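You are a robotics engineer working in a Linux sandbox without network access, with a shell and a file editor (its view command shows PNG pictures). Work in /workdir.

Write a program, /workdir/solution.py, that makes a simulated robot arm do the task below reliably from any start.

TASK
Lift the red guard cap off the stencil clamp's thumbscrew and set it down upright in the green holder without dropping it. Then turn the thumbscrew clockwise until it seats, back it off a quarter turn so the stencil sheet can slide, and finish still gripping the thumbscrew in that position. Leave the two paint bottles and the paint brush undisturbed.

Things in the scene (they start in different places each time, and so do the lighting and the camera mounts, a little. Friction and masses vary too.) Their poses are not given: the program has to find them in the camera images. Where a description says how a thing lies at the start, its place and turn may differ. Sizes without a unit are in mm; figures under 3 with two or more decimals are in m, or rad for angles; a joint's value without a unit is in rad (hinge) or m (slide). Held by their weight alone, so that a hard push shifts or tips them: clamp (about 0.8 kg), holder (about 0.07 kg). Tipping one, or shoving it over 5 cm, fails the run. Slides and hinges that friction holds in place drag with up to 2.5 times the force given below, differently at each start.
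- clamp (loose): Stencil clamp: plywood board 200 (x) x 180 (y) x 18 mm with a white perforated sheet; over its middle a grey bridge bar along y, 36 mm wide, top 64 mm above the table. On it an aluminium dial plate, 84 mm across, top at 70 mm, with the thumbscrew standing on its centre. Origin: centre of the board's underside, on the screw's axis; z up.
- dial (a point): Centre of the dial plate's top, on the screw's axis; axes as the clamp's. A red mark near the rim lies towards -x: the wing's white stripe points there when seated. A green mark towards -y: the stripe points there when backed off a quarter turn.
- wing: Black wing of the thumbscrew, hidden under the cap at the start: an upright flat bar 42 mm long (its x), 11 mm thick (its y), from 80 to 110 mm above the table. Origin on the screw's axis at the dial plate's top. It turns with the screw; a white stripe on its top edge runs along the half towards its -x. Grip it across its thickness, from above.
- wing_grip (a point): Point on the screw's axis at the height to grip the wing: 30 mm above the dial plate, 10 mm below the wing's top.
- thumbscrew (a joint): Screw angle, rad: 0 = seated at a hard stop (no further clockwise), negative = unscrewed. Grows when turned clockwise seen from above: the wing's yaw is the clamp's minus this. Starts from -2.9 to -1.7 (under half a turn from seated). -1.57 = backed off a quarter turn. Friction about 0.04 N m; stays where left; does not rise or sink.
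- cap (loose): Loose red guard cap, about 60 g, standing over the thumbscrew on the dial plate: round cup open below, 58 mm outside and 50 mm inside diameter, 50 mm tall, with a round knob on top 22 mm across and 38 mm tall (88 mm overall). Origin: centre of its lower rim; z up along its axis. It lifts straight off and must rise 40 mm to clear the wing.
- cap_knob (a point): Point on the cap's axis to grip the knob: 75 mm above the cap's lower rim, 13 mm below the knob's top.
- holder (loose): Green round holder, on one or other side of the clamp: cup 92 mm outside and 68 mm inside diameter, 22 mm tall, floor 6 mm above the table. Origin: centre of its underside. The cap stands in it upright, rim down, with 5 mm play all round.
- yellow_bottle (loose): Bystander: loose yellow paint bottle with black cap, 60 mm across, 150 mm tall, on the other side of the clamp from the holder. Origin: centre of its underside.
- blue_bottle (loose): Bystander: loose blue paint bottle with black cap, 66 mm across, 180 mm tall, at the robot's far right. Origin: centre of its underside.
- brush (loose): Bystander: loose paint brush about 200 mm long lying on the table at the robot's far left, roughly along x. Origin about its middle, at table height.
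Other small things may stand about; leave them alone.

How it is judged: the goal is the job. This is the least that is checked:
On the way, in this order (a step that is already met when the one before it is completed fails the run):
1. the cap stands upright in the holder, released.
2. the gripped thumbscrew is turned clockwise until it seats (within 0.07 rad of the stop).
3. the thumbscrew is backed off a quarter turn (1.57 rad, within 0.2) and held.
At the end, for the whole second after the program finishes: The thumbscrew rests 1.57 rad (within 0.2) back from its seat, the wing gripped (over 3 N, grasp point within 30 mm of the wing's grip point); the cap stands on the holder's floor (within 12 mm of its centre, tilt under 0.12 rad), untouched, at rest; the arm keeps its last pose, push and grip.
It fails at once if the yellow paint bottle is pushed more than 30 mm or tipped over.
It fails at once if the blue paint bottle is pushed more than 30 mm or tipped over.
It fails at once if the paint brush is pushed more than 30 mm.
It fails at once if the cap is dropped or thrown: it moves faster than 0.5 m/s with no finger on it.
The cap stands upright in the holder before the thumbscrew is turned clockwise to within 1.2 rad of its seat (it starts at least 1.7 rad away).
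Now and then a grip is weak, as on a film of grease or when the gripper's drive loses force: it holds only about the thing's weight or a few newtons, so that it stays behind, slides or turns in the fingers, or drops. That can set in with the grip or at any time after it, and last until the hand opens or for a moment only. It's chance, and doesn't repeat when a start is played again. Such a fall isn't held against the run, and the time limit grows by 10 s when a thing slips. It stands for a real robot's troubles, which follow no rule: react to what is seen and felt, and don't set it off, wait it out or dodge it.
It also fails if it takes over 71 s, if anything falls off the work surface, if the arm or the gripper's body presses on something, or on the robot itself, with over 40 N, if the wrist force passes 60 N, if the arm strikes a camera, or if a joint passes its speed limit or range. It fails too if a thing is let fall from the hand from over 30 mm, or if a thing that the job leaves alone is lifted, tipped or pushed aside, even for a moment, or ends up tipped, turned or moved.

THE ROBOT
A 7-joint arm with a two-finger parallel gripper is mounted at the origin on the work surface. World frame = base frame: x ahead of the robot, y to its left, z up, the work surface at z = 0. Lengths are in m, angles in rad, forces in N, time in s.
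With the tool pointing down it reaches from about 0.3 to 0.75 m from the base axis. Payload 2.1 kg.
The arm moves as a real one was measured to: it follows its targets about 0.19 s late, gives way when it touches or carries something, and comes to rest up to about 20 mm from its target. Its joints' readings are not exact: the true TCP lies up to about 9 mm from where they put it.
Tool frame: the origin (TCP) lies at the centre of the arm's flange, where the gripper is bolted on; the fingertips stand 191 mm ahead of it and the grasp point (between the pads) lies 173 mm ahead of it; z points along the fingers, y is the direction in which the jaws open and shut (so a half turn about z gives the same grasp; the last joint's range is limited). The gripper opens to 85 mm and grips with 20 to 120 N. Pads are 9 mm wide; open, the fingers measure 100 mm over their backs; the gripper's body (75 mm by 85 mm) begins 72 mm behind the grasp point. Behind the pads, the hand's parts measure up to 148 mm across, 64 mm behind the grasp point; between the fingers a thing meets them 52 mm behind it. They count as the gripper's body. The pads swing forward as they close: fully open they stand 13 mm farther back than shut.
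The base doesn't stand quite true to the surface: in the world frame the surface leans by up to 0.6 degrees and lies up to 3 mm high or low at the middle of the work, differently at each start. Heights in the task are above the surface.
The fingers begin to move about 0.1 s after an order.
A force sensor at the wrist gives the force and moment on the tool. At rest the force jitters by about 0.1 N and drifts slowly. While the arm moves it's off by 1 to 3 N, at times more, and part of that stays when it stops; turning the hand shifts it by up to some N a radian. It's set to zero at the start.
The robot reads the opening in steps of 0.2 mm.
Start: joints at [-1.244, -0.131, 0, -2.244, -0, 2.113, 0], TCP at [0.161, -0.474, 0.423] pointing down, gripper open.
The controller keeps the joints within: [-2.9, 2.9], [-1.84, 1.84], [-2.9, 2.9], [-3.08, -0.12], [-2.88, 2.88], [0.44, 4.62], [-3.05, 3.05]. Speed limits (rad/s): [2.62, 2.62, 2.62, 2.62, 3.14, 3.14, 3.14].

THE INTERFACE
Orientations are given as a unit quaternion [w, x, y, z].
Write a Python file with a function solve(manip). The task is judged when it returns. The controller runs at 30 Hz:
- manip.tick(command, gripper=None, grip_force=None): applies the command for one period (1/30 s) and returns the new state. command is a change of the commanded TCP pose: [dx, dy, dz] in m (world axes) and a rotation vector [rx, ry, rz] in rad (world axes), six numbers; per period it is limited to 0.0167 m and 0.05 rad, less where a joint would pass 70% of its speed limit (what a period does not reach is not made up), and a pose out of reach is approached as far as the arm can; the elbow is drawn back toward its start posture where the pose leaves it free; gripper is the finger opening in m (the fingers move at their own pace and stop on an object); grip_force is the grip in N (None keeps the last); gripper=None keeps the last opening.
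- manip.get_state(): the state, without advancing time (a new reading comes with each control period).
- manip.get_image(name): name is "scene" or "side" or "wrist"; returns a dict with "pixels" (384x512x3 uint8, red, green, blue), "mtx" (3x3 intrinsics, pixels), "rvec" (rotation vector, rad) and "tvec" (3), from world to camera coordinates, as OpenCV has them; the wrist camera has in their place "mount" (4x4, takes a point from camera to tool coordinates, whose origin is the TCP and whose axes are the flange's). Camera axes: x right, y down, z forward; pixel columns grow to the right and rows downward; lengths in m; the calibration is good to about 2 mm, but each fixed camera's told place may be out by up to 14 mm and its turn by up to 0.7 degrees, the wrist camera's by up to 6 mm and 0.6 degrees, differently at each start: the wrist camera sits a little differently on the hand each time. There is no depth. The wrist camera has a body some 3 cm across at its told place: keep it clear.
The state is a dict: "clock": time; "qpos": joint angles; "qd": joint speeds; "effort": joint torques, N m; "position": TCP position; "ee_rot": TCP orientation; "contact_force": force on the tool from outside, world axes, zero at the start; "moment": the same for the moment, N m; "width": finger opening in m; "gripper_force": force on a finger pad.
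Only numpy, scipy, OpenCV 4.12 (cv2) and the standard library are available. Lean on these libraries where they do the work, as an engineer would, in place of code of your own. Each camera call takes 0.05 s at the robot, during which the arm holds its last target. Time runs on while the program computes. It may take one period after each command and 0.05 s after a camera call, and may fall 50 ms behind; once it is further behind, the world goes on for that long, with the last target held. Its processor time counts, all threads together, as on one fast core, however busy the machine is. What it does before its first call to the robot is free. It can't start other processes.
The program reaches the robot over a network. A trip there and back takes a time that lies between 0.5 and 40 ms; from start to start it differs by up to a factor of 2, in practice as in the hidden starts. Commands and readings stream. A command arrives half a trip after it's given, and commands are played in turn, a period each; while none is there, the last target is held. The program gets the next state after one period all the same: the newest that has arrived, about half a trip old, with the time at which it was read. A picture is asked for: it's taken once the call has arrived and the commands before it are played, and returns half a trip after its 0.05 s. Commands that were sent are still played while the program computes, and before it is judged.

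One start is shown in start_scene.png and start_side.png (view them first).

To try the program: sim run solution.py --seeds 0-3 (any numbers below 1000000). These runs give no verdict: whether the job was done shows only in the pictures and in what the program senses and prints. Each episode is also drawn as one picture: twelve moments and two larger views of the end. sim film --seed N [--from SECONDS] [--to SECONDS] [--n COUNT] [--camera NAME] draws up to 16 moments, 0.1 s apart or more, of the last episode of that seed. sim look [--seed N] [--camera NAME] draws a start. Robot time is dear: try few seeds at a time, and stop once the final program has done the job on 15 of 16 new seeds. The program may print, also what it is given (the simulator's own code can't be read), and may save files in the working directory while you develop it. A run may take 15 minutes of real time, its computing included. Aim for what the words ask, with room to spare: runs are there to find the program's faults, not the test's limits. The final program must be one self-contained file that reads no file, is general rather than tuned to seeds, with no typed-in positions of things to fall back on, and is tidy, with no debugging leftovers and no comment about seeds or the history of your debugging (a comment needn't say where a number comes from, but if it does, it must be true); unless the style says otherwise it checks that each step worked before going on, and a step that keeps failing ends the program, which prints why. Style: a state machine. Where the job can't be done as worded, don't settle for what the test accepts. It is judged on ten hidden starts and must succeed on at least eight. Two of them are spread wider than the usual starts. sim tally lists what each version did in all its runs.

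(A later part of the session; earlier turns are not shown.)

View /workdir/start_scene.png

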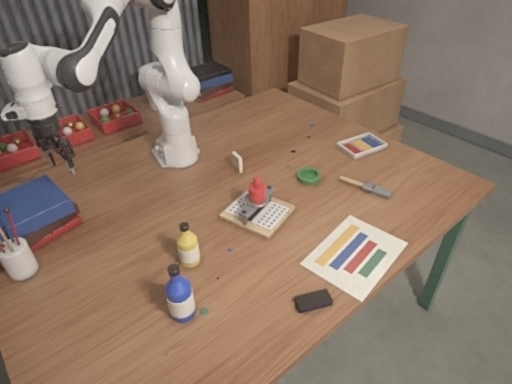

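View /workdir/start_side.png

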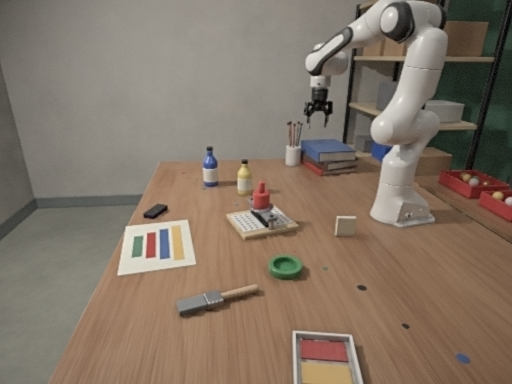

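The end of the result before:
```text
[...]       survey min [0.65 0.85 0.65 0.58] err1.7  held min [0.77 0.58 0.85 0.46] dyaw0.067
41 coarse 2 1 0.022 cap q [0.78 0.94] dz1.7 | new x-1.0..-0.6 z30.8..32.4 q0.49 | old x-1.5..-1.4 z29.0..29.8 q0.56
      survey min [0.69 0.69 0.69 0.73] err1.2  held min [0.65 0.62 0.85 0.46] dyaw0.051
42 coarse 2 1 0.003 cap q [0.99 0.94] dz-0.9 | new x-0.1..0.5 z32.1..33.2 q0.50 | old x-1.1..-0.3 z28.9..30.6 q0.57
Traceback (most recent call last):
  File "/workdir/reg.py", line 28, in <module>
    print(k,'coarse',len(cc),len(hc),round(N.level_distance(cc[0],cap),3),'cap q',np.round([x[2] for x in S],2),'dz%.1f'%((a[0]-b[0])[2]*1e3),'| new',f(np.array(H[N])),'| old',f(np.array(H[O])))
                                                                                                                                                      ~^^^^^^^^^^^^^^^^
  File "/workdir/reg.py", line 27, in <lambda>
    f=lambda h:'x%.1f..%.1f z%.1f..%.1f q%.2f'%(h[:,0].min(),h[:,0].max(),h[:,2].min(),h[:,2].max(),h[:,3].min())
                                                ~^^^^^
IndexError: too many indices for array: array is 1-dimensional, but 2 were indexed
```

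```bash
cd /workdir; cat solution.py
```

```bash
cd /workdir; cat reg.py v.py rec.py trace.py.txt; diff old.py solution.py; ls data | tail -5; sim tally | tail -30
```

```text
"""Put the guard cap in its holder, seat the thumbscrew and back it off a quarter turn.

The fixed cameras give rough places. The wrist camera gives exact ones, by fitting the known
outlines of the things to edges in its pictures; its offset on the hand is found by looking at
one thing from two hand yaws. `Job` is the state machine that runs the steps and checks them.
Lengths are in m, angles in rad, forces in N, times in s.
"""
from collections import Counter, deque, namedtuple
from enum import Enum, auto

import cv2
import numpy as np
from scipy.optimize import least_squares
from scipy.spatial.transform import Rotation

# Robot
PERIOD = 1 / 30
LAG = 0.19
GRASP_AHEAD = 0.173             # flange to grasp point
FINGERTIP = 0.018               # grasp point to fingertips
FULL_OPENING = 0.085
HAND_HALF_SIZE = np.array([0.040, 0.074])
WRIST_RANGE = 2.87              # usable turn of the last joint, either way
MAX_RADIUS = 0.765              # farthest the hand is sent from the base axis
TRAVEL_HEIGHT = 0.235           # grasp point height at which the fingers clear the bottles
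# Modified Denavit-Hartenberg rows (a, d, alpha); the last d runs on to the flange.
LINKS = [(0, 0.333, 0), (0, 0, -np.pi / 2), (0, 0.316, np.pi / 2), (0.0825, 0, np.pi / 2),
         (-0.0825, 0.384, -np.pi / 2), (0, 0, np.pi / 2), (0.088, 0.107, np.pi / 2)]
FRICTION_LEAD = np.array([0, 0.008, 0, 0.011, 0, 0.018, 0.02])  # added to a joint's target
REVERSAL_TRAVEL = 0.004         # joint travel over which that lead builds up

# Things. The cap's place is that of its shoulder, the disc on top of the cup; the holder's is
# the centre of its top rim; the dial's is the centre of its top.
CAP_RADIUS, CUP_HEIGHT = 0.029, 0.050
KNOB_RADIUS, KNOB_HEIGHT = 0.011, 0.038
HOLDER_RADIUS, HOLDER_HEIGHT, HOLDER_DEPTH = 0.046, 0.022, 0.016
DIAL_HEIGHT = 0.070
WING_LENGTH, WING_THICKNESS, WING_TOP = 0.042, 0.011, 0.040
MARK_RADIUS, MARK_SIZE = 0.0357, (0.010, 0.0044)
STRIPE_RADIUS, STRIPE_SIZE = 0.0103, (0.0186, 0.0053)
BOTTLE_RADIUS, BOTTLE_SHOULDER = 0.033, 0.115

# Handling
KNOB_GRIP = 0.029               # above the shoulder
WING_GRIP = 0.040               # above the dial; keeps the fingertips off the hub
CAP_LIFT = 0.058
CAP_FORCE, CAP_OPENING = 40.0, 0.050
WING_FORCE, WING_OPENING = 60.0, 0.040
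PINCH_FORCES = (2.0, 0.55)      # raising a tipped cap's knob; letting the cup swing under it
WING_PUSH = 8.0                 # keeps the loose clamp from sliding or turning with the screw
SEAT_TORQUE = 0.07              # rise over the running friction that marks the stop, N m
PAD_GIVE = 0.035                # angle by which the turning wing trails the hand
MAX_SETBACKS = 4                # per state

QUARTER_TURN = np.pi / 2
UP = np.array([0.0, 0.0, 1.0])
TINT_LEVEL = {"red": 0.14, "green": 0.06, "blue": 0.10}


def wrap(angle):
    return (angle + np.pi) % (2 * np.pi) - np.pi


def heading(yaw):
    """Level unit vector, or vectors, at the given yaw."""
    return np.stack([np.cos(yaw), np.sin(yaw), np.zeros_like(yaw)], axis=-1)


def azimuth(vector):
    return np.arctan2(vector[1], vector[0])


def level_distance(a, b):
    return np.linalg.norm((a - b)[:2])


def at_height(point, height):
    return np.array([point[0], point[1], height])


def in_work_area(point):
    """Whether the point lies ahead of the robot, about within its reach."""
    return 0.27 < np.hypot(*point[:2]) < 0.82 and abs(azimuth(point)) < 1.0


RING = heading(np.linspace(0, 2 * np.pi, 72, endpoint=False))


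# ------------------------------------------------------------------------------------ vision

class View:
    """A picture with the pose of its camera (`rotation` takes camera to world axes)."""

    def __init__(self, image, rotation, centre):
        self.rgb = np.asarray(image["pixels"], np.float32)
        self.mtx = np.asarray(image["mtx"], float)
        self.rotation, self.centre = rotation, centre

    @classmethod
    def fixed(cls, image):
        rotation = cv2.Rodrigues(np.asarray(image["rvec"], float))[0].T
        return cls(image, rotation, -rotation @ np.asarray(image["tvec"]))

    def project(self, points):
        p = (points - self.centre) @ (self.rotation @ self.mtx.T)
        return p[..., :2] / p[..., 2:]

    def on_plane(self, pixel, height):
        ray = self.rotation @ np.linalg.solve(self.mtx, [*pixel, 1.0])
        return self.centre + ray * (height - self.centre[2]) / ray[2]

    def pixel_size(self, point):
        return (point - self.centre) @ self.rotation[:, 2] / self.mtx[0, 0]

    def tint(self, colour):
        """How strongly each pixel shows the colour, whatever its brightness."""
        r, g, b = cv2.split(self.rgb)
        if colour == "red":
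            excess = r - g - np.abs(g - b)
        elif colour == "green":
            excess = g - np.maximum(r, b)
        else:
            excess = b - np.maximum(r, g)
        return excess / (r + g + b + 30)

    def brightness(self):
        return np.log(cv2.cvtColor(self.rgb, cv2.COLOR_RGB2GRAY) + 30)

    def patches(self, colour, height):
        """(place, area) of each patch of the colour in the work area, if it is at the height."""
        mask = (self.tint(colour) > TINT_LEVEL[colour]).astype(np.uint8)
        _, _, stats, centroids = cv2.connectedComponentsWithStats(mask)
        found = []
        for pixels, centroid in zip(stats[1:, cv2.CC_STAT_AREA], centroids[1:]):
            if pixels >= 20:
                place = self.on_plane(centroid, height)
                size = self.pixel_size(place)
                if size > 0 and in_work_area(place):
                    found.append((place, pixels * size ** 2))
        return found


def sample(channel, pixels):
    """Interpolate a channel at an (n, m, 2) array of pixel coordinates."""
    return cv2.remap(channel, pixels.astype(np.float32), None, cv2.INTER_LINEAR,
                     borderMode=cv2.BORDER_REPLICATE)


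def candidates(views, colour, height, area):
    """Rough places of a thing of this colour and outline area, the best supported first."""
    seen = [(place, min(size / area, area / size))
            for view in views for place, size in view.patches(colour, height)]
    seen = [(place, match) for place, match in seen if match > 0.25]

    def support(patch):
        place, match = patch
        return match + sum(m for other, m in seen if level_distance(place, other) < 0.06)

    places = []
    for place, _ in sorted(seen, key=support, reverse=True):
        if all(level_distance(place, other) > 0.06 for other in places):
            places.append(place)
    return places


def fit_outlines(view, channels, outlines, guess, spread, reaches):
    """Fit a model to the picture's edges.

    `outlines(x)` gives one (points, outward directions) pair for each channel, along which that
    channel should fall going outward. Edges are sought within each of `reaches` (pixels) in
    turn. Returns the fitted x and, for each outline, the share of it that lies on an edge.
    """
    x = guess = np.asarray(guess, float)
    for reach in reaches:
        steps = np.arange(-reach - 1, reach + 1.01, 0.25)
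        normals, edges, found = [], [], []
        for channel, (points, outward) in zip(channels, outlines(x)):
            at = view.project(points)
            normal = view.project(points + 1e-3 * outward) - at
            normal /= np.linalg.norm(normal, axis=1, keepdims=True)
            profile = sample(channel, at[:, None] + steps[:, None] * normal[:, None])
            fall = profile[:, :-8] - profile[:, 8:]
            normals.append(normal)
            edges.append(at + steps[4 + fall.argmax(axis=1), None] * normal)
            found.append(fall.max(axis=1) > 0.05)
        bounds = np.cumsum([len(f) for f in found])[:-1]
        normals, edges, found = np.vstack(normals), np.vstack(edges), np.hstack(found)

        def misses(y):
            points = np.vstack([points for points, _ in outlines(y)])
            return np.sum((view.project(points) - edges) * normals, axis=1)

        def residuals(y):
            # Cauchy-weighted misses, so that stray edges count little; the prior counts in full.
            miss = misses(y)[found] / (reach / 4)
            return np.r_[np.sign(miss) * np.sqrt(np.log1p(miss ** 2)), (y - guess) / spread]

        x = least_squares(residuals, x, x_scale=spread, ftol=1e-3, max_nfev=12).x
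    return x, [part.mean() for part in np.split(found & (np.abs(misses(x)) < 1.0), bounds)]


def fit_cap(view, guess, reach=12):
    """Shoulder of an upright cap, and the share of its edge that was seen."""
    red = view.tint("red")
    level = np.percentile(sample(red, view.project(guess + 0.7 * CAP_RADIUS * RING)[None]), 60)
    # The cup's wall mirrors its surroundings; the floor keeps its lower edge from standing out.
    red = 0.3 * np.clip(red / max(level, TINT_LEVEL["red"]), 0.4, 1.1)
    place, (share,) = fit_outlines(view, [red], lambda p: [(p + CAP_RADIUS * RING, RING)],
                                   guess, np.full(3, 0.02), (reach, 4, 2))
    return place, share


def fit_tipped_cap(views, guess):
    """Shoulder and axis of a cap in any pose, from its silhouettes; and the share matched."""
    ring, sides = RING[::2], RING[::2, :2].T
    contours = []
    for view in views:
        mask = (view.tint("red") > 0.13).astype(np.uint8)
        mask = cv2.morphologyEx(mask, cv2.MORPH_OPEN, np.ones((3, 3)))
        mask = cv2.morphologyEx(mask, cv2.MORPH_CLOSE, np.ones((9, 9)))
        found, _ = cv2.findContours(mask, cv2.RETR_EXTERNAL, cv2.CHAIN_APPROX_NONE)
        found = [contour[::3, 0] for contour in found if len(contour) > 100]
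        if not found:
            return guess, UP, 0.0
        contours.append(min(found, key=lambda c: np.linalg.norm(c.mean(0) - view.project(guess))))

    def misses(x):
        turn = Rotation.from_euler("yz", x[3:]).as_matrix().T
        solids = [x[:3] + np.vstack([radius * ring, radius * ring + length * UP]) @ turn
                  for radius, length in ((CAP_RADIUS, -CUP_HEIGHT), (KNOB_RADIUS, KNOB_HEIGHT))]
        # A point's distance from a convex outline is its greatest overhang in any direction.
        return np.hstack([np.min([(contour @ sides - (view.project(solid) @ sides).max(0)).max(1)
                                  for solid in solids], axis=0)
                          for view, contour in zip(views, contours)])

    def refine(start, steps):
        return least_squares(misses, start, x_scale=[0.01, 0.01, 0.01, 0.3, 0.3], loss="soft_l1",
                             max_nfev=steps)

    tries = sorted((refine(np.r_[guess, tilt, yaw], 4) for tilt in (0.6, 1.6, 2.2)
                    for yaw in np.arange(8) * np.pi / 4), key=lambda fit: fit.cost)
    best = min((refine(fit.x, 25) for fit in tries[:4]), key=lambda fit: fit.cost)
    axis = Rotation.from_euler("yz", best.x[3:]).apply(UP)
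    return best.x[:3], axis, np.mean(np.abs(best.fun) < 2)


def fit_holder(view, guess, height_spread):
    """Place of the holder, and the share of its outline that was seen."""
    wall_seen = RING @ (view.centre - guess) > HOLDER_RADIUS
    outline = HOLDER_RADIUS * RING - HOLDER_HEIGHT * np.outer(wall_seen, UP)
    green = np.clip(view.tint("green"), -0.08, 0.08)
    place, (share,) = fit_outlines(view, [green], lambda p: [(p + outline, RING)],
                                   guess, np.array([0.02, 0.02, height_spread]), (9, 4, 2))
    return place, share


class Screw(namedtuple("Screw", "dial clamp_yaw wing_yaw")):
    @property
    def angle(self):
        """0 when seated, negative when unscrewed."""
        return wrap(self.clamp_yaw - self.wing_yaw + QUARTER_TURN) - QUARTER_TURN


def rectangle(centre, size):
    """Points round a level rectangle, and their outward directions."""
    half_x, half_y = np.array(size) / 2
    points = [(u * half_x, s * half_y, 0) for s in (-1, 1) for u in np.linspace(-0.8, 0.8, 9)]
    points += [(s * half_x, u * half_y, 0) for s in (-1, 1) for u in np.linspace(-0.5, 0.5, 4)]
    outward = [(0, -1, 0)] * 9 + [(0, 1, 0)] * 9 + [(-1, 0, 0)] * 4 + [(1, 0, 0)] * 4
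    return np.array(points) + centre, np.array(outward, float)


MARK = rectangle([-MARK_RADIUS, 0, 0], MARK_SIZE)
STRIPE = rectangle([-STRIPE_RADIUS, 0, WING_TOP], STRIPE_SIZE)
WING = rectangle([0, 0, WING_TOP], (WING_LENGTH, WING_THICKNESS))


def search_screw(view, dial):
    """Coarse search round `dial` for the two marks, then for the wing's stripe."""
    yaws = np.linspace(-np.pi, np.pi, 120, endpoint=False)
    shifts = np.arange(-0.008, 0.0081, 0.002)
    centres = dial + np.array([(x, y, 0) for x in shifts for y in shifts])
    score = 0
    for colour, turn, full in (("red", 0, 0.15), ("green", QUARTER_TURN, 0.05)):
        tint = cv2.GaussianBlur(np.clip(view.tint(colour) / full, 0, 1), None, 1.2)
        for radius in MARK_RADIUS + np.array([-0.0035, 0, 0.0035]):
            score += sample(tint, view.project(centres[:, None] - radius * heading(yaws + turn)))
    best_centre, best_yaw = np.unravel_index(score.argmax(), score.shape)

    tops = centres[best_centre] + WING_TOP * UP + (centres - dial) / 3
    light = view.brightness()
    score = 0
    for radius in (0.005, 0.010, 0.016):
        along, across = radius * heading(yaws), 0.0045 * heading(yaws + QUARTER_TURN)
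        score += 3 * sample(light, view.project(tops[:, None] - along))
        for dark in (along, across - along, -across - along):
            score -= sample(light, view.project(tops[:, None] + dark))
    return Screw(centres[best_centre], yaws[best_yaw], yaws[score.max(axis=0).argmax()])


def fit_screw(view, guess):
    """The screw, and the shares seen of the red mark, green mark, stripe and wing."""
    def outlines(x):
        parts = []
        for (points, outward), yaw in ((MARK, x[3]), (MARK, x[3] + QUARTER_TURN),
                                       (STRIPE, x[4]), (WING, x[4])):
            turn = cv2.Rodrigues(yaw * UP)[0].T
            parts.append((x[:3] + points @ turn, outward @ turn))
        return parts

    light = view.brightness() / 2
    x, shares = fit_outlines(view, [2 * view.tint("red"), 4 * view.tint("green"), light, -light],
                             outlines, np.r_[guess.dial, guess.clamp_yaw, guess.wing_yaw],
                             np.array([0.005, 0.005, 0.0002, 0.3, 0.3]), (5, 3, 2))
    return Screw(x[:3], x[3], x[4]), shares


# --------------------------------------------------------------------------------------- arm

def attitude(yaw):
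    """The hand pointing down, at the given yaw."""
    return Rotation.from_euler("xz", [np.pi, yaw])


def flange_pose(point, rotation):
    return point - rotation.apply(GRASP_AHEAD * UP), rotation


def twist(start, end):
    """Shift and rotation vector from one (position, rotation) pose to another."""
    return np.r_[end[0] - start[0], (end[1] * start[1].inv()).as_rotvec()]


def jacobian(joints):
    """Flange velocity (linear, angular; world axes) per joint speed."""
    frame, axes, origins = np.eye(4), [], []
< truncated lines 337-670 >
...es(views[:1], "blue", BOTTLE_SHOULDER, 0.0022)
        if self.setbacks:
            views.append(arm.look())
        self.cap_places = candidates(views, "red", DIAL_HEIGHT + 0.035, 0.0032)
        self.holder_places = candidates(views, "green", 0.015, 0.0040)
        if self.cap_places and self.holder_places:
            return State.SURVEY_HOLDER
        for place in (self.cap_places + self.holder_places)[:1]:
            arm.move(at_height(place, TRAVEL_HEIGHT + 0.1), 0.0)
            arm.settle(0.01)
        return self.setback("the cap or the holder is not in sight", State.LOCATE)

    def survey_holder(self):
        arm, place = self.arm, self.holder_places.pop(0)
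        self.carry_yaw = self.clear_yaw(place)
        arm.move(at_height(place, TRAVEL_HEIGHT), self.carry_yaw)
        arm.settle(0.01)
        if self.see_holder(arm.look()):
            return State.SURVEY_CAP
        return self.setback("no holder here",
                            State.SURVEY_HOLDER if self.holder_places else State.LOCATE)

    def survey_cap(self):
        """Look at the cap from two yaws, which also places the camera on the hand."""
        arm, place = self.arm, self.cap_places.pop(0)
        shoulder = DIAL_HEIGHT + CUP_HEIGHT
        other_yaw = self.carry_yaw - np.copysign(1.4, self.carry_yaw - azimuth(place))
        sightings = []
        for yaw in (other_yaw, self.carry_yaw):
            arm.move(at_height(place, shoulder + 0.075), yaw)
            arm.settle(0.004)
            place = self.see_upright_cap(arm.look(), shoulder)
            if place is None:
                arm.move(at_height(arm.ref, TRAVEL_HEIGHT))
                return self.setback("no cap here",
                                    State.SURVEY_CAP if self.cap_places else State.LOCATE)
            sightings.append((place, arm.rotation))
        correction = arm.calibrate(*sightings)
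        self.cap, self.holder = place + correction, self.holder + correction
        self.dial = self.cap - CUP_HEIGHT * UP
        return State.GRIP_CAP

    def grip_cap(self):
        arm = self.arm
        arm.opening = CAP_OPENING
        if level_distance(arm.point, self.cap) > 0.006:
            arm.move(at_height(self.cap, arm.ref[2]))
        if arm.ref[2] > self.cap[2] + 0.09:
            arm.move(self.cap + 0.075 * UP)
        if arm.move(self.cap + KNOB_GRIP * UP, speed=0.07, until=arm.touch_sensor(6)):
            arm.halt()
            return self.setback("the fingers met something", State.FIND_LOST_CAP)
        arm.settle(0.002)
        self.cap, share = fit_cap(arm.look(), self.cap)
        if share < 0.45:
            return self.setback("the cap is not between the fingers", State.FIND_LOST_CAP)
        if np.linalg.norm(self.cap + KNOB_GRIP * UP - arm.point) > 0.0015:
            arm.move(self.cap + KNOB_GRIP * UP)
            arm.settle(0.0012)
        arm.close(CAP_FORCE)
        if not arm.holds(2 * KNOB_RADIUS):
            arm.open(CAP_OPENING)
            return self.setback("weak grip on the knob", State.GRIP_CAP)
        self.hang = -KNOB_GRIP * UP
        return State.LIFT_CAP

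    def lift_cap(self):
        """Lift the cap to above the wing; set it back if the grip fails on the way."""
        arm = self.arm
        start = arm.ref[:3].copy()
        height = max(self.cap[2], self.dial[2] + CUP_HEIGHT) + KNOB_GRIP + CAP_LIFT
        firm = deque([True], maxlen=3)

        def failing():
            firm.append(arm.holds(2 * KNOB_RADIUS))
            return not any(firm)

        if not arm.move(at_height(start, height), speed=0.12, until=failing):
            arm.wait(0.5, lambda: failing() or arm.point[2] > height - 0.008)
        if any(firm) and self.see_held_cap(arm.look()) and self.hang[2] > -KNOB_GRIP - 0.008:
            return State.CARRY_CAP
        touched = arm.touch_sensor(4)
        if not arm.move(start, speed=0.1, until=lambda: touched() or self.cap_gone()):
            arm.wait(LAG, touched)
        arm.halt()
        if self.cap_gone():
            return self.setback("the cap slid out of the fingers", State.FIND_LOST_CAP)
        arm.open(CAP_OPENING)
        return self.setback("the cap slipped and was set back", State.GRIP_CAP)

    def carry_cap(self):
        arm = self.arm
        if not arm.move(at_height(self.holder, arm.ref[2]), self.carry_yaw, speed=0.3,
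                        until=self.cap_gone):
            self.see_held_cap(arm.look())
            arm.move(self.holder + (CUP_HEIGHT + 0.015) * UP - self.hang, speed=0.2,
                     until=self.cap_gone)
        if self.cap_gone():
            return self.setback("the cap fell", State.FIND_LOST_CAP)
        return State.LOWER_CAP

    def lower_cap(self):
        """Line the cap up with the holder in one picture, then lower it until it touches."""
        arm = self.arm
        arm.settle(0.003, 0.5)
        view = arm.look()
        if self.cap_gone():
            return self.setback("the cap fell", State.FIND_LOST_CAP)
        self.see_held_cap(view)
        self.refine_holder(view)
        home = self.holder + (CUP_HEIGHT - HOLDER_DEPTH) * UP - self.hang
        arm.move(home + (HOLDER_DEPTH + 0.008) * UP)
        arm.settle(0.0015, 1.0)
        touched = arm.touch_sensor(3)
        if not arm.move(home - 0.015 * UP, speed=0.025, steady=True,
                        until=lambda: touched() or self.cap_gone()):
            arm.wait(LAG, touched)
        arm.halt()
        if touched() and arm.point[2] > home[2] + 0.6 * HOLDER_DEPTH:
            arm.move(home + (HOLDER_DEPTH + 0.015) * UP)
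            return self.setback("the cap touched before the holder's floor", State.LOWER_CAP)
        arm.open(CAP_OPENING)
        return State.CHECK_CAP

    def check_cap(self):
        arm = self.arm
        arm.move(at_height(arm.ref, self.holder[2] + CUP_HEIGHT + KNOB_HEIGHT + 0.03), speed=0.2)
        arm.settle(0.01)
        view = arm.look()
        cap = self.see_upright_cap(view, self.holder[2] + CUP_HEIGHT - HOLDER_DEPTH)
        self.refine_holder(view)
        if cap is None or not self.in_holder(cap):
            return self.setback("the cap does not stand in the holder", State.FIND_LOST_CAP)
        arm.move(at_height(arm.ref, TRAVEL_HEIGHT))
        return State.SURVEY_WING

    def find_lost_cap(self):
        """With the hand empty, find where the cap is and how it stands."""
        arm = self.arm
        arm.open(CAP_OPENING)
        arm.move(at_height(arm.ref, TRAVEL_HEIGHT))
        arm.opening = FULL_OPENING
        arm.settle(0.01, 0.3)
        view = arm.look()
        self.see_holder(view)
        middle = (self.dial + self.holder) / 2
        places = [place for views in ([view], self.fixed_views())
                  for place in candidates(views, "red", CUP_HEIGHT, 0.0034)
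                  if level_distance(place, middle) < 0.35]
        if not places:
            arm.move(at_height(middle, TRAVEL_HEIGHT))
            return self.setback("the cap is not in sight", State.FIND_LOST_CAP)
        self.cap = places[0]
        arm.move(at_height(self.cap, TRAVEL_HEIGHT))
        arm.settle(0.01, 0.3)
        view = arm.look()
        for height in (CUP_HEIGHT, DIAL_HEIGHT + CUP_HEIGHT):
            cap = self.see_upright_cap(view, height)
            if cap is not None:
                self.cap = cap
                if self.in_holder(cap):
                    return State.SURVEY_WING
                arm.move(at_height(cap, TRAVEL_HEIGHT), self.clear_yaw(cap))
                return State.GRIP_CAP
        return self.setback("the cap has tipped over", State.STAND_CAP_UP)

    def stand_cap_up(self):
        """Pinch the knob of a tipped cap lightly and raise it, so the cup swings under it."""
        arm = self.arm
        views = [arm.look()]
        arm.move(yaw=arm.inward_turn(1.4))
        arm.settle(0.01, 0.3)
        shoulder, axis, share = fit_tipped_cap(views + [arm.look()], self.cap)
        if share < 0.7:
            return self.setback("the cap's pose is unclear", State.FIND_LOST_CAP)
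        grip = shoulder + (KNOB_GRIP - 0.004) * axis
        grip[2] = max(grip[2], self.holder[2] - HOLDER_HEIGHT + FINGERTIP + 0.003)
        yaw = azimuth(grip) + wrap(2 * (azimuth(axis) - azimuth(grip))) / 2
        if axis[2] < -0.6 or min(self.clearance(place, yaw) for place in (grip, shoulder)) < 0.005:
            raise GiveUp("the fallen cap lies where the fingers cannot reach its knob")

        arm.opening = CAP_OPENING
        arm.move(at_height(grip, TRAVEL_HEIGHT), yaw)
        if (arm.move(grip + 0.04 * UP, speed=0.2, until=arm.touch_sensor(6))
                or arm.move(grip, speed=0.05, until=arm.touch_sensor(5))):
            arm.halt()
            return self.setback("the fingers met something", State.FIND_LOST_CAP)
        arm.settle(0.002, 0.7)
        arm.close(20.0)
        if not arm.holds(2 * KNOB_RADIUS):
            return self.setback("the fingers missed the knob", State.FIND_LOST_CAP)
        arm.opening = arm.state["width"]
        ground = shoulder[2] - CUP_HEIGHT * max(axis[2], 0) - CAP_RADIUS * np.hypot(*axis[:2])
        standing = at_height(shoulder - 0.010 * axis, ground + CUP_HEIGHT + KNOB_GRIP)

        def pinching():
            arm.pinch(np.interp(arm.point[2] - standing[2], (-0.025, 0.0), PINCH_FORCES))
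            return False

        arm.wait(2.5, lambda: pinching() or arm.state["gripper_force"] < 2 * PINCH_FORCES[0])
        arm.move(standing + 0.012 * UP, speed=0.06, until=pinching)
        arm.wait(1.0, pinching)
        touched = arm.touch_sensor(2)
        arm.move(standing + 0.003 * UP, speed=0.03, until=lambda: pinching() or touched())
        arm.halt()
        return State.FIND_LOST_CAP

    # What is seen and felt of the thumbscrew

    def grip_yaw(self):
        """Of the yaws that fit the wing, the one that leaves the wrist most room for the turn."""
        turn = (-QUARTER_TURN if self.seated else 0.0) - self.screw.angle
        middle = azimuth(self.dial) + turn / 2
        yaw = middle + wrap(2 * (self.screw.wing_yaw - middle)) / 2
        return yaw - np.pi if yaw - azimuth(self.dial) > WRIST_RANGE else yaw

    def wing_slipped(self):
        return not self.arm.holds(WING_THICKNESS)

    def check_wing(self, next_state):
        """Go on only if the wing is firmly held and its angle can be read off the dial."""
        arm = self.arm
        if self.wing_slipped():
            return self.setback("weak grip on the wing", State.RELEASE_WING)
        view = arm.look()
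        wing_yaw = self.screw.wing_yaw + arm.yaw - self.yaw_when_seen
        screw, (red, green, stripe, wing) = fit_screw(
            view, Screw(self.dial, self.screw.clamp_yaw, wing_yaw))
        if max(red, green) < 0.4 or max(stripe, wing) < 0.3:
            return self.setback("the wing or the dial's marks are not seen", State.RELEASE_WING)
        self.screw, self.dial, self.yaw_when_seen = screw, screw.dial, arm.yaw
        return next_state

    # States: the thumbscrew

    def survey_wing(self):
        """Find the wing, turn the hand to it and look again, which refines the camera's place."""
        arm = self.arm
        arm.opening = 0.07
        hover = (WING_TOP + 0.04) * UP
        if level_distance(arm.point, self.dial) > 0.02:
            arm.move(self.dial + hover + 0.04 * UP)
        sightings = []
        for _ in range(2):
            arm.move(self.dial + hover, self.grip_yaw() if sightings else None)
            arm.settle(0.003)
            view = arm.look()
            screw, (red, green, stripe, _) = fit_screw(view, search_screw(view, self.dial))
            if red + green < 0.9 or stripe < 0.5:
                arm.move(yaw=arm.inward_turn(0.7))
                return self.setback("the wing or the dial's marks are not seen", State.SURVEY_WING)
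            self.screw, self.dial = screw, screw.dial
            sightings.append((screw.dial, arm.rotation))
        self.dial = self.dial + arm.calibrate(*sightings)
        return State.GRIP_WING

    def grip_wing(self):
        arm = self.arm
        arm.opening = WING_OPENING
        yaw = arm.ref[3] + wrap(2 * (self.screw.wing_yaw - arm.ref[3])) / 2
        if arm.move(self.dial + WING_GRIP * UP, yaw, speed=0.07, until=arm.touch_sensor(6)):
            return self.setback("the fingers met something", State.RELEASE_WING)
        arm.settle(0.0012)
        self.yaw_when_seen = arm.yaw
        arm.comply()
        arm.close(WING_FORCE)
        return self.check_wing(State.BACK_OFF if self.seated else State.TURN_IN)

    def turn_in(self):
        """Turn briskly to just short of the seat, in two grips if the wrist runs out of turn."""
        arm = self.arm
        arm.push = WING_PUSH
        seat_yaw = arm.yaw + self.screw.angle
        brisk_yaw = min(seat_yaw + 0.1, arm.yaw)
        if seat_yaw - 0.08 < azimuth(self.dial) - WRIST_RANGE:
            arm.move(yaw=max(brisk_yaw, arm.yaw - 0.8), until=self.wing_slipped)
            arm.wait(LAG)
            return self.setback("the wrist needs a second grip", State.RELEASE_WING)
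        if not arm.move(yaw=brisk_yaw, turn_rate=1.2, until=self.wing_slipped):
            arm.wait(0.3, self.wing_slipped)
        return self.check_wing(State.SEAT)

    def seat(self):
        """Creep on until the stop is felt, and confirm it on the dial."""
        arm = self.arm
        torques = []

        def stopped():
            torques.append(arm.load[5])
            return torques[-1] > np.median(torques) + SEAT_TORQUE or self.wing_slipped()

        felt = arm.move(yaw=arm.yaw + self.screw.angle - 0.15, turn_rate=0.12, steady=True,
                        until=stopped)
        arm.ref[3] = arm.yaw
        if not self.wing_slipped():
            arm.wait(0.1)
        next_state = self.check_wing(State.BACK_OFF)
        if next_state is State.BACK_OFF:
            if self.screw.angle < (-0.04 if felt else -0.015):
                return self.setback("the screw has not seated", State.SEAT)
            self.seated = True
        return next_state

    def back_off(self):
        arm = self.arm
        arm.push = WING_PUSH
        back = self.screw.angle + QUARTER_TURN
        if not arm.move(yaw=arm.yaw + back + np.copysign(PAD_GIVE, back), turn_rate=1.0,
                        until=self.wing_slipped):
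            arm.push = 0.0
            arm.wait(0.7, self.wing_slipped)
        return self.check_wing(State.CHECK_HOLD)

    def check_hold(self):
        if abs(self.screw.angle + QUARTER_TURN) > 0.07:
            return self.setback("the screw is not a quarter turn back", State.BACK_OFF)
        if self.arm.wait(0.2, self.wing_slipped):
            return self.setback("weak grip on the wing", State.RELEASE_WING)
        return State.DONE

    def release_wing(self):
        arm = self.arm
        arm.ref[3] = arm.yaw
        arm.stop_complying()
        arm.halt()
        arm.open(WING_OPENING + 0.015)
        return State.SURVEY_WING


def solve(manip):
    Job(manip).run()
```

```text
from v import *
import solution as N, old as O
from solution import Rotation,UP,wrap,azimuth
def pt(s):
    R=Rotation.from_quat(s['ee_rot'],scalar_first=True); return R,s['position']+R.apply([0,0,.173])
for k in list(range(9,28))+[31,36,37,38,39,40,41,42,43]:
    log,ims=load(k); W=[(d,s) for n,d,s in ims if n=='wrist']
    V=[N.View.fixed(i[1]) for i in ims[:2]]
    cc=N.candidates(V,'red',.105,.0032); hc=N.candidates(V,'green',.015,.004)
    S=[]
    for d,s in W[1:8]:
        v=wv(d,s); R,p=pt(s)
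        if s['width']>.08 and p[2]<.21:
            c=N.candidates([v],'red',.12,.0028)
            if c:
                x,q=N.fit_cap(v,c[0])
                if q>.6: S.append((x,R,q))
    a,b=S[:2]
    if k==43:a,b=S[1:3]
    sh=np.r_[np.linalg.lstsq((b[1].as_matrix()-a[1].as_matrix())[:2,:2],(a[0]-b[0])[:2])[0],0]; cap=b[0]+b[1].apply(sh)
    H={N:[],O:[]}
    for d,s in W:
        if abs(s['width']-.0203)<.0008 and s['gripper_force']>30:
            v=wv(d,s,sh);R,p=pt(s)
            for M in H:
                x,q=M.fit_cap(v,p-.029*UP); H[M].append([*R.inv().apply(x-p)*1e3,q])
    f=lambda h:'x%.1f..%.1f z%.1f..%.1f q%.2f'%(h[:,0].min(),h[:,0].max(),h[:,2].min(),h[:,2].max(),h[:,3].min())
    print(k,'coarse',len(cc),len(hc),round(N.level_distance(cc[0],cap),3),'cap q',np.round([x[2] for x in S],2),'dz%.1f'%((a[0]-b[0])[2]*1e3),'| new',f(np.array(H[N])),'| old',f(np.array(H[O])))
    dial=cap-.05*UP; Q=[];Qh=[];last=None
    for d,s in W:
        R,p=pt(s); v=wv(d,s,sh); y=azimuth(R.apply([1,0,0]))
        if N.level_distance(p,dial)<.01 and s['clock']>19:
            if .06<s['width']<.075 and p[2]<.17:
                last,q=N.fit_screw(v,N.search_screw(v,dial)); Q.append([*q,np.linalg.norm(last.dial-dial)*1e3]); y0=y;w0=last.wing_yaw;off=round(wrap(w0-y)/np.pi)*np.pi
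            elif s['width']<.012 and last is not None:
                sc,q=N.fit_screw(v,N.Screw(last.dial,last.clamp_yaw,y+off)); Qh.append([*q,abs(wrap(sc.wing_yaw-y-off))])
    if Q and Qh: print('      survey min',np.min(Q,0)[:4].round(2),'err%.1f'%np.max(Q,0)[4],' held min',np.min(Qh,0)[:4].round(2),'dyaw%.3f'%np.max(Qh,0)[4])
import pickle,cv2,numpy as np,sys
def mont(L,n=3,f='m.png'):
    L=list(L)
    while len(L)%n: L.append(np.zeros_like(L[0]))
    cv2.imwrite(f,np.vstack([np.hstack(L[i:i+n]) for i in range(0,len(L),n)])[...,::-1])
def wv(d,s,sh=np.zeros(3)):
    from solution import View,Rotation
    R=Rotation.from_quat(s['ee_rot'],scalar_first=True).as_matrix();M=np.array(d['mount'])
    return View(d,R@M[:3,:3],s['position']+R@(M[:3,3]+sh))
import glob
def load(n): return pickle.load(open(glob.glob(f'data/r{n:03d}_*')[0],'rb'))
np.set_printoptions(precision=4,suppress=True,linewidth=200,legacy='1.25')
def show(k,a,b,st):
  from solution import Rotation,azimuth
  log,ims=load(k); print('run',k)
  for c,g,s,r,t in log[::st]:
    if a<s['clock']<b:
      R=Rotation.from_quat(s['ee_rot'],scalar_first=True); p=s['position']+R.apply([0,0,.173]); y=azimuth(R.apply([1,0,0]))
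      print('%.2f'%s['clock'],((p-r[:3])*1000).round(1),'z%.4f yaw %.3f %.3f'%(p[2],r[3],y),s['contact_force'].round(1),s['moment'].round(3),round(s['width'],4),round(s['gripper_force'],1),(t*1000).round(0))


# ---- development recorder (appended for test runs only)
_solve = solve
def solve(manip):
    import pickle, hashlib, traceback
    log, ims = [], []
    class Rec:
        def tick(self, c, gripper=None, grip_force=None):
            s = manip.tick(c, gripper, grip_force); assert s['clock'] < 69.8, 'time'; log.append((np.array(c), gripper, s, ARM[0].ref.copy() if ARM else None, ARM[0].trim.copy() if ARM else None)); return s
        def get_state(self): return manip.get_state()
        def get_image(self, n):
            d = manip.get_image(n); ims.append((n, d, manip.get_state())); return d
    ARM = []
    init = Arm.__init__
    def patched(self, *a): init(self, *a); ARM.append(self)
    Arm.__init__ = patched
    try: _solve(Rec())
    except Exception: print(traceback.format_exc())
    import glob
    name = 'data/r%03d_%s.pkl' % (len(glob.glob('data/r*.pkl')), hashlib.md5(np.array(ims[0][1]['tvec']).tobytes()).hexdigest()[:4])
    pickle.dump((log, ims), open(name, 'wb')); print(name)


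# ---- development trace
def _tr(name):
    f = getattr(Job, name)
    def g(self):
        r = f(self); a = self.arm
        x = ''
        if name in ('turn_in','seat','back_off','grip_wing') and self.screw: x = 'angle %.3f clamp %.3f dial %s' % (self.screw.angle, self.screw.clamp_yaw, self.dial.round(4))
        if name in ('lower_cap',): x = 'cap-holder %s' % (a.point + self.hang - self.holder).round(4)
        if name in ('find_lost_cap',): x = 'cap %s holder %s' % (self.cap.round(3), self.holder.round(3))
        if x or r.name!=State(self.state.value+1 if self.state.value<18 else 1).name: print('  [%.1f %s -> %s] %s' % (a.clock, name, r.name, x))
        return r
    setattr(Job, name, g)
for _n in State:
    if _n is not State.DONE: _tr(_n.name.lower())
_ft = fit_tipped_cap
def fit_tipped_cap(*a):
    r = _ft(*a); print('  tipped', r); return r
57c57
< TINT_LEVEL = {"red": 0.18, "green": 0.06, "blue": 0.10}
---
> TINT_LEVEL = {"red": 0.14, "green": 0.06, "blue": 0.10}
202c202
< def fit_cap(view, guess):
---
> def fit_cap(view, guess, reach=12):
204,206c204,209
<     place, (share,) = fit_outlines(view, [view.tint("red")],
<                                    lambda p: [(p + CAP_RADIUS * RING, RING)],
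<                                    guess, np.full(3, 0.02), (12, 4, 2))
---
>     red = view.tint("red")
>     level = np.percentile(sample(red, view.project(guess + 0.7 * CAP_RADIUS * RING)[None]), 60)
>     # The cup's wall mirrors its surroundings; the floor keeps its lower edge from standing out.
>     red = 0.3 * np.clip(red / max(level, TINT_LEVEL["red"]), 0.4, 1.1)
>     place, (share,) = fit_outlines(view, [red], lambda p: [(p + CAP_RADIUS * RING, RING)],
>                                    guess, np.full(3, 0.02), (reach, 4, 2))
281c284
<     for colour, turn, full in (("red", 0, 0.2), ("green", QUARTER_TURN, 0.1)):
---
>     for colour, turn, full in (("red", 0, 0.15), ("green", QUARTER_TURN, 0.05)):
308,309c311,312
<     light = view.brightness() / 5
<     x, shares = fit_outlines(view, [view.tint("red"), 1.5 * view.tint("green"), light, -light],
---
>     light = view.brightness() / 2
>     x, shares = fit_outlines(view, [2 * view.tint("red"), 4 * view.tint("green"), light, -light],
r039_9b8b.pkl
r040_3b30.pkl
r041_4659.pkl
r042_2385.pkl
r043_09eb.pkl
versions 1-4: 7 runs
version 5, dev.py: 3 runs, on seeds 0-2; peak wrist force 14 N, highest fall 0 mm, largest shift of a thing to be left alone 0 mm
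version 6, dev.py: 4 runs, on seeds 2-5; peak wrist force 6 N, highest fall 0 mm, largest shift of a thing to be left alone 0 mm
version 7, dev.py: 12 runs, on seeds 2-5,10-17; peak wrist force 13 N, highest fall 0 mm, largest shift of a thing to be left alone 0 mm
version 8, dev.py: 4 runs, on seeds 6-9; peak wrist force 6 N, highest fall 88 mm, largest shift of a thing to be left alone 0 mm
version 9, dev.py: 1 runs, on seeds 6; peak wrist force 3 N, highest fall 88 mm, largest shift of a thing to be left alone 0 mm
version 10, dev.py: 4 runs, on seeds 6-9; peak wrist force 9 N, highest fall 157 mm, largest shift of a thing to be left alone 27 mm
version 11, dev.py: 4 runs, on seeds 6,8,10,12; peak wrist force 9 N, highest fall 155 mm, largest shift of a thing to be left alone 1 mm
version 12, dev.py: 3 runs, on seeds 6,8,13; peak wrist force 10 N, highest fall 155 mm, largest shift of a thing to be left alone 0 mm
version 13, dev.py: 2 runs, on seeds 18-19; peak wrist force 9 N, highest fall 0 mm, largest shift of a thing to be left alone 0 mm
version 14, solution.py: 8 runs, on seeds 100-107; peak wrist force 13 N, highest fall 0 mm, largest shift of a thing to be left alone 0 mm
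version 15, dev.py: 2 runs, on seeds 101,106; peak wrist force 10 N, highest fall 0 mm, largest shift of a thing to be left alone 0 mm
version 16, dev.py: 1 runs, on seeds 106; peak wrist force 10 N, highest fall 0 mm, largest shift of a thing to be left alone 0 mm
The program as it stands hasn't run.
```

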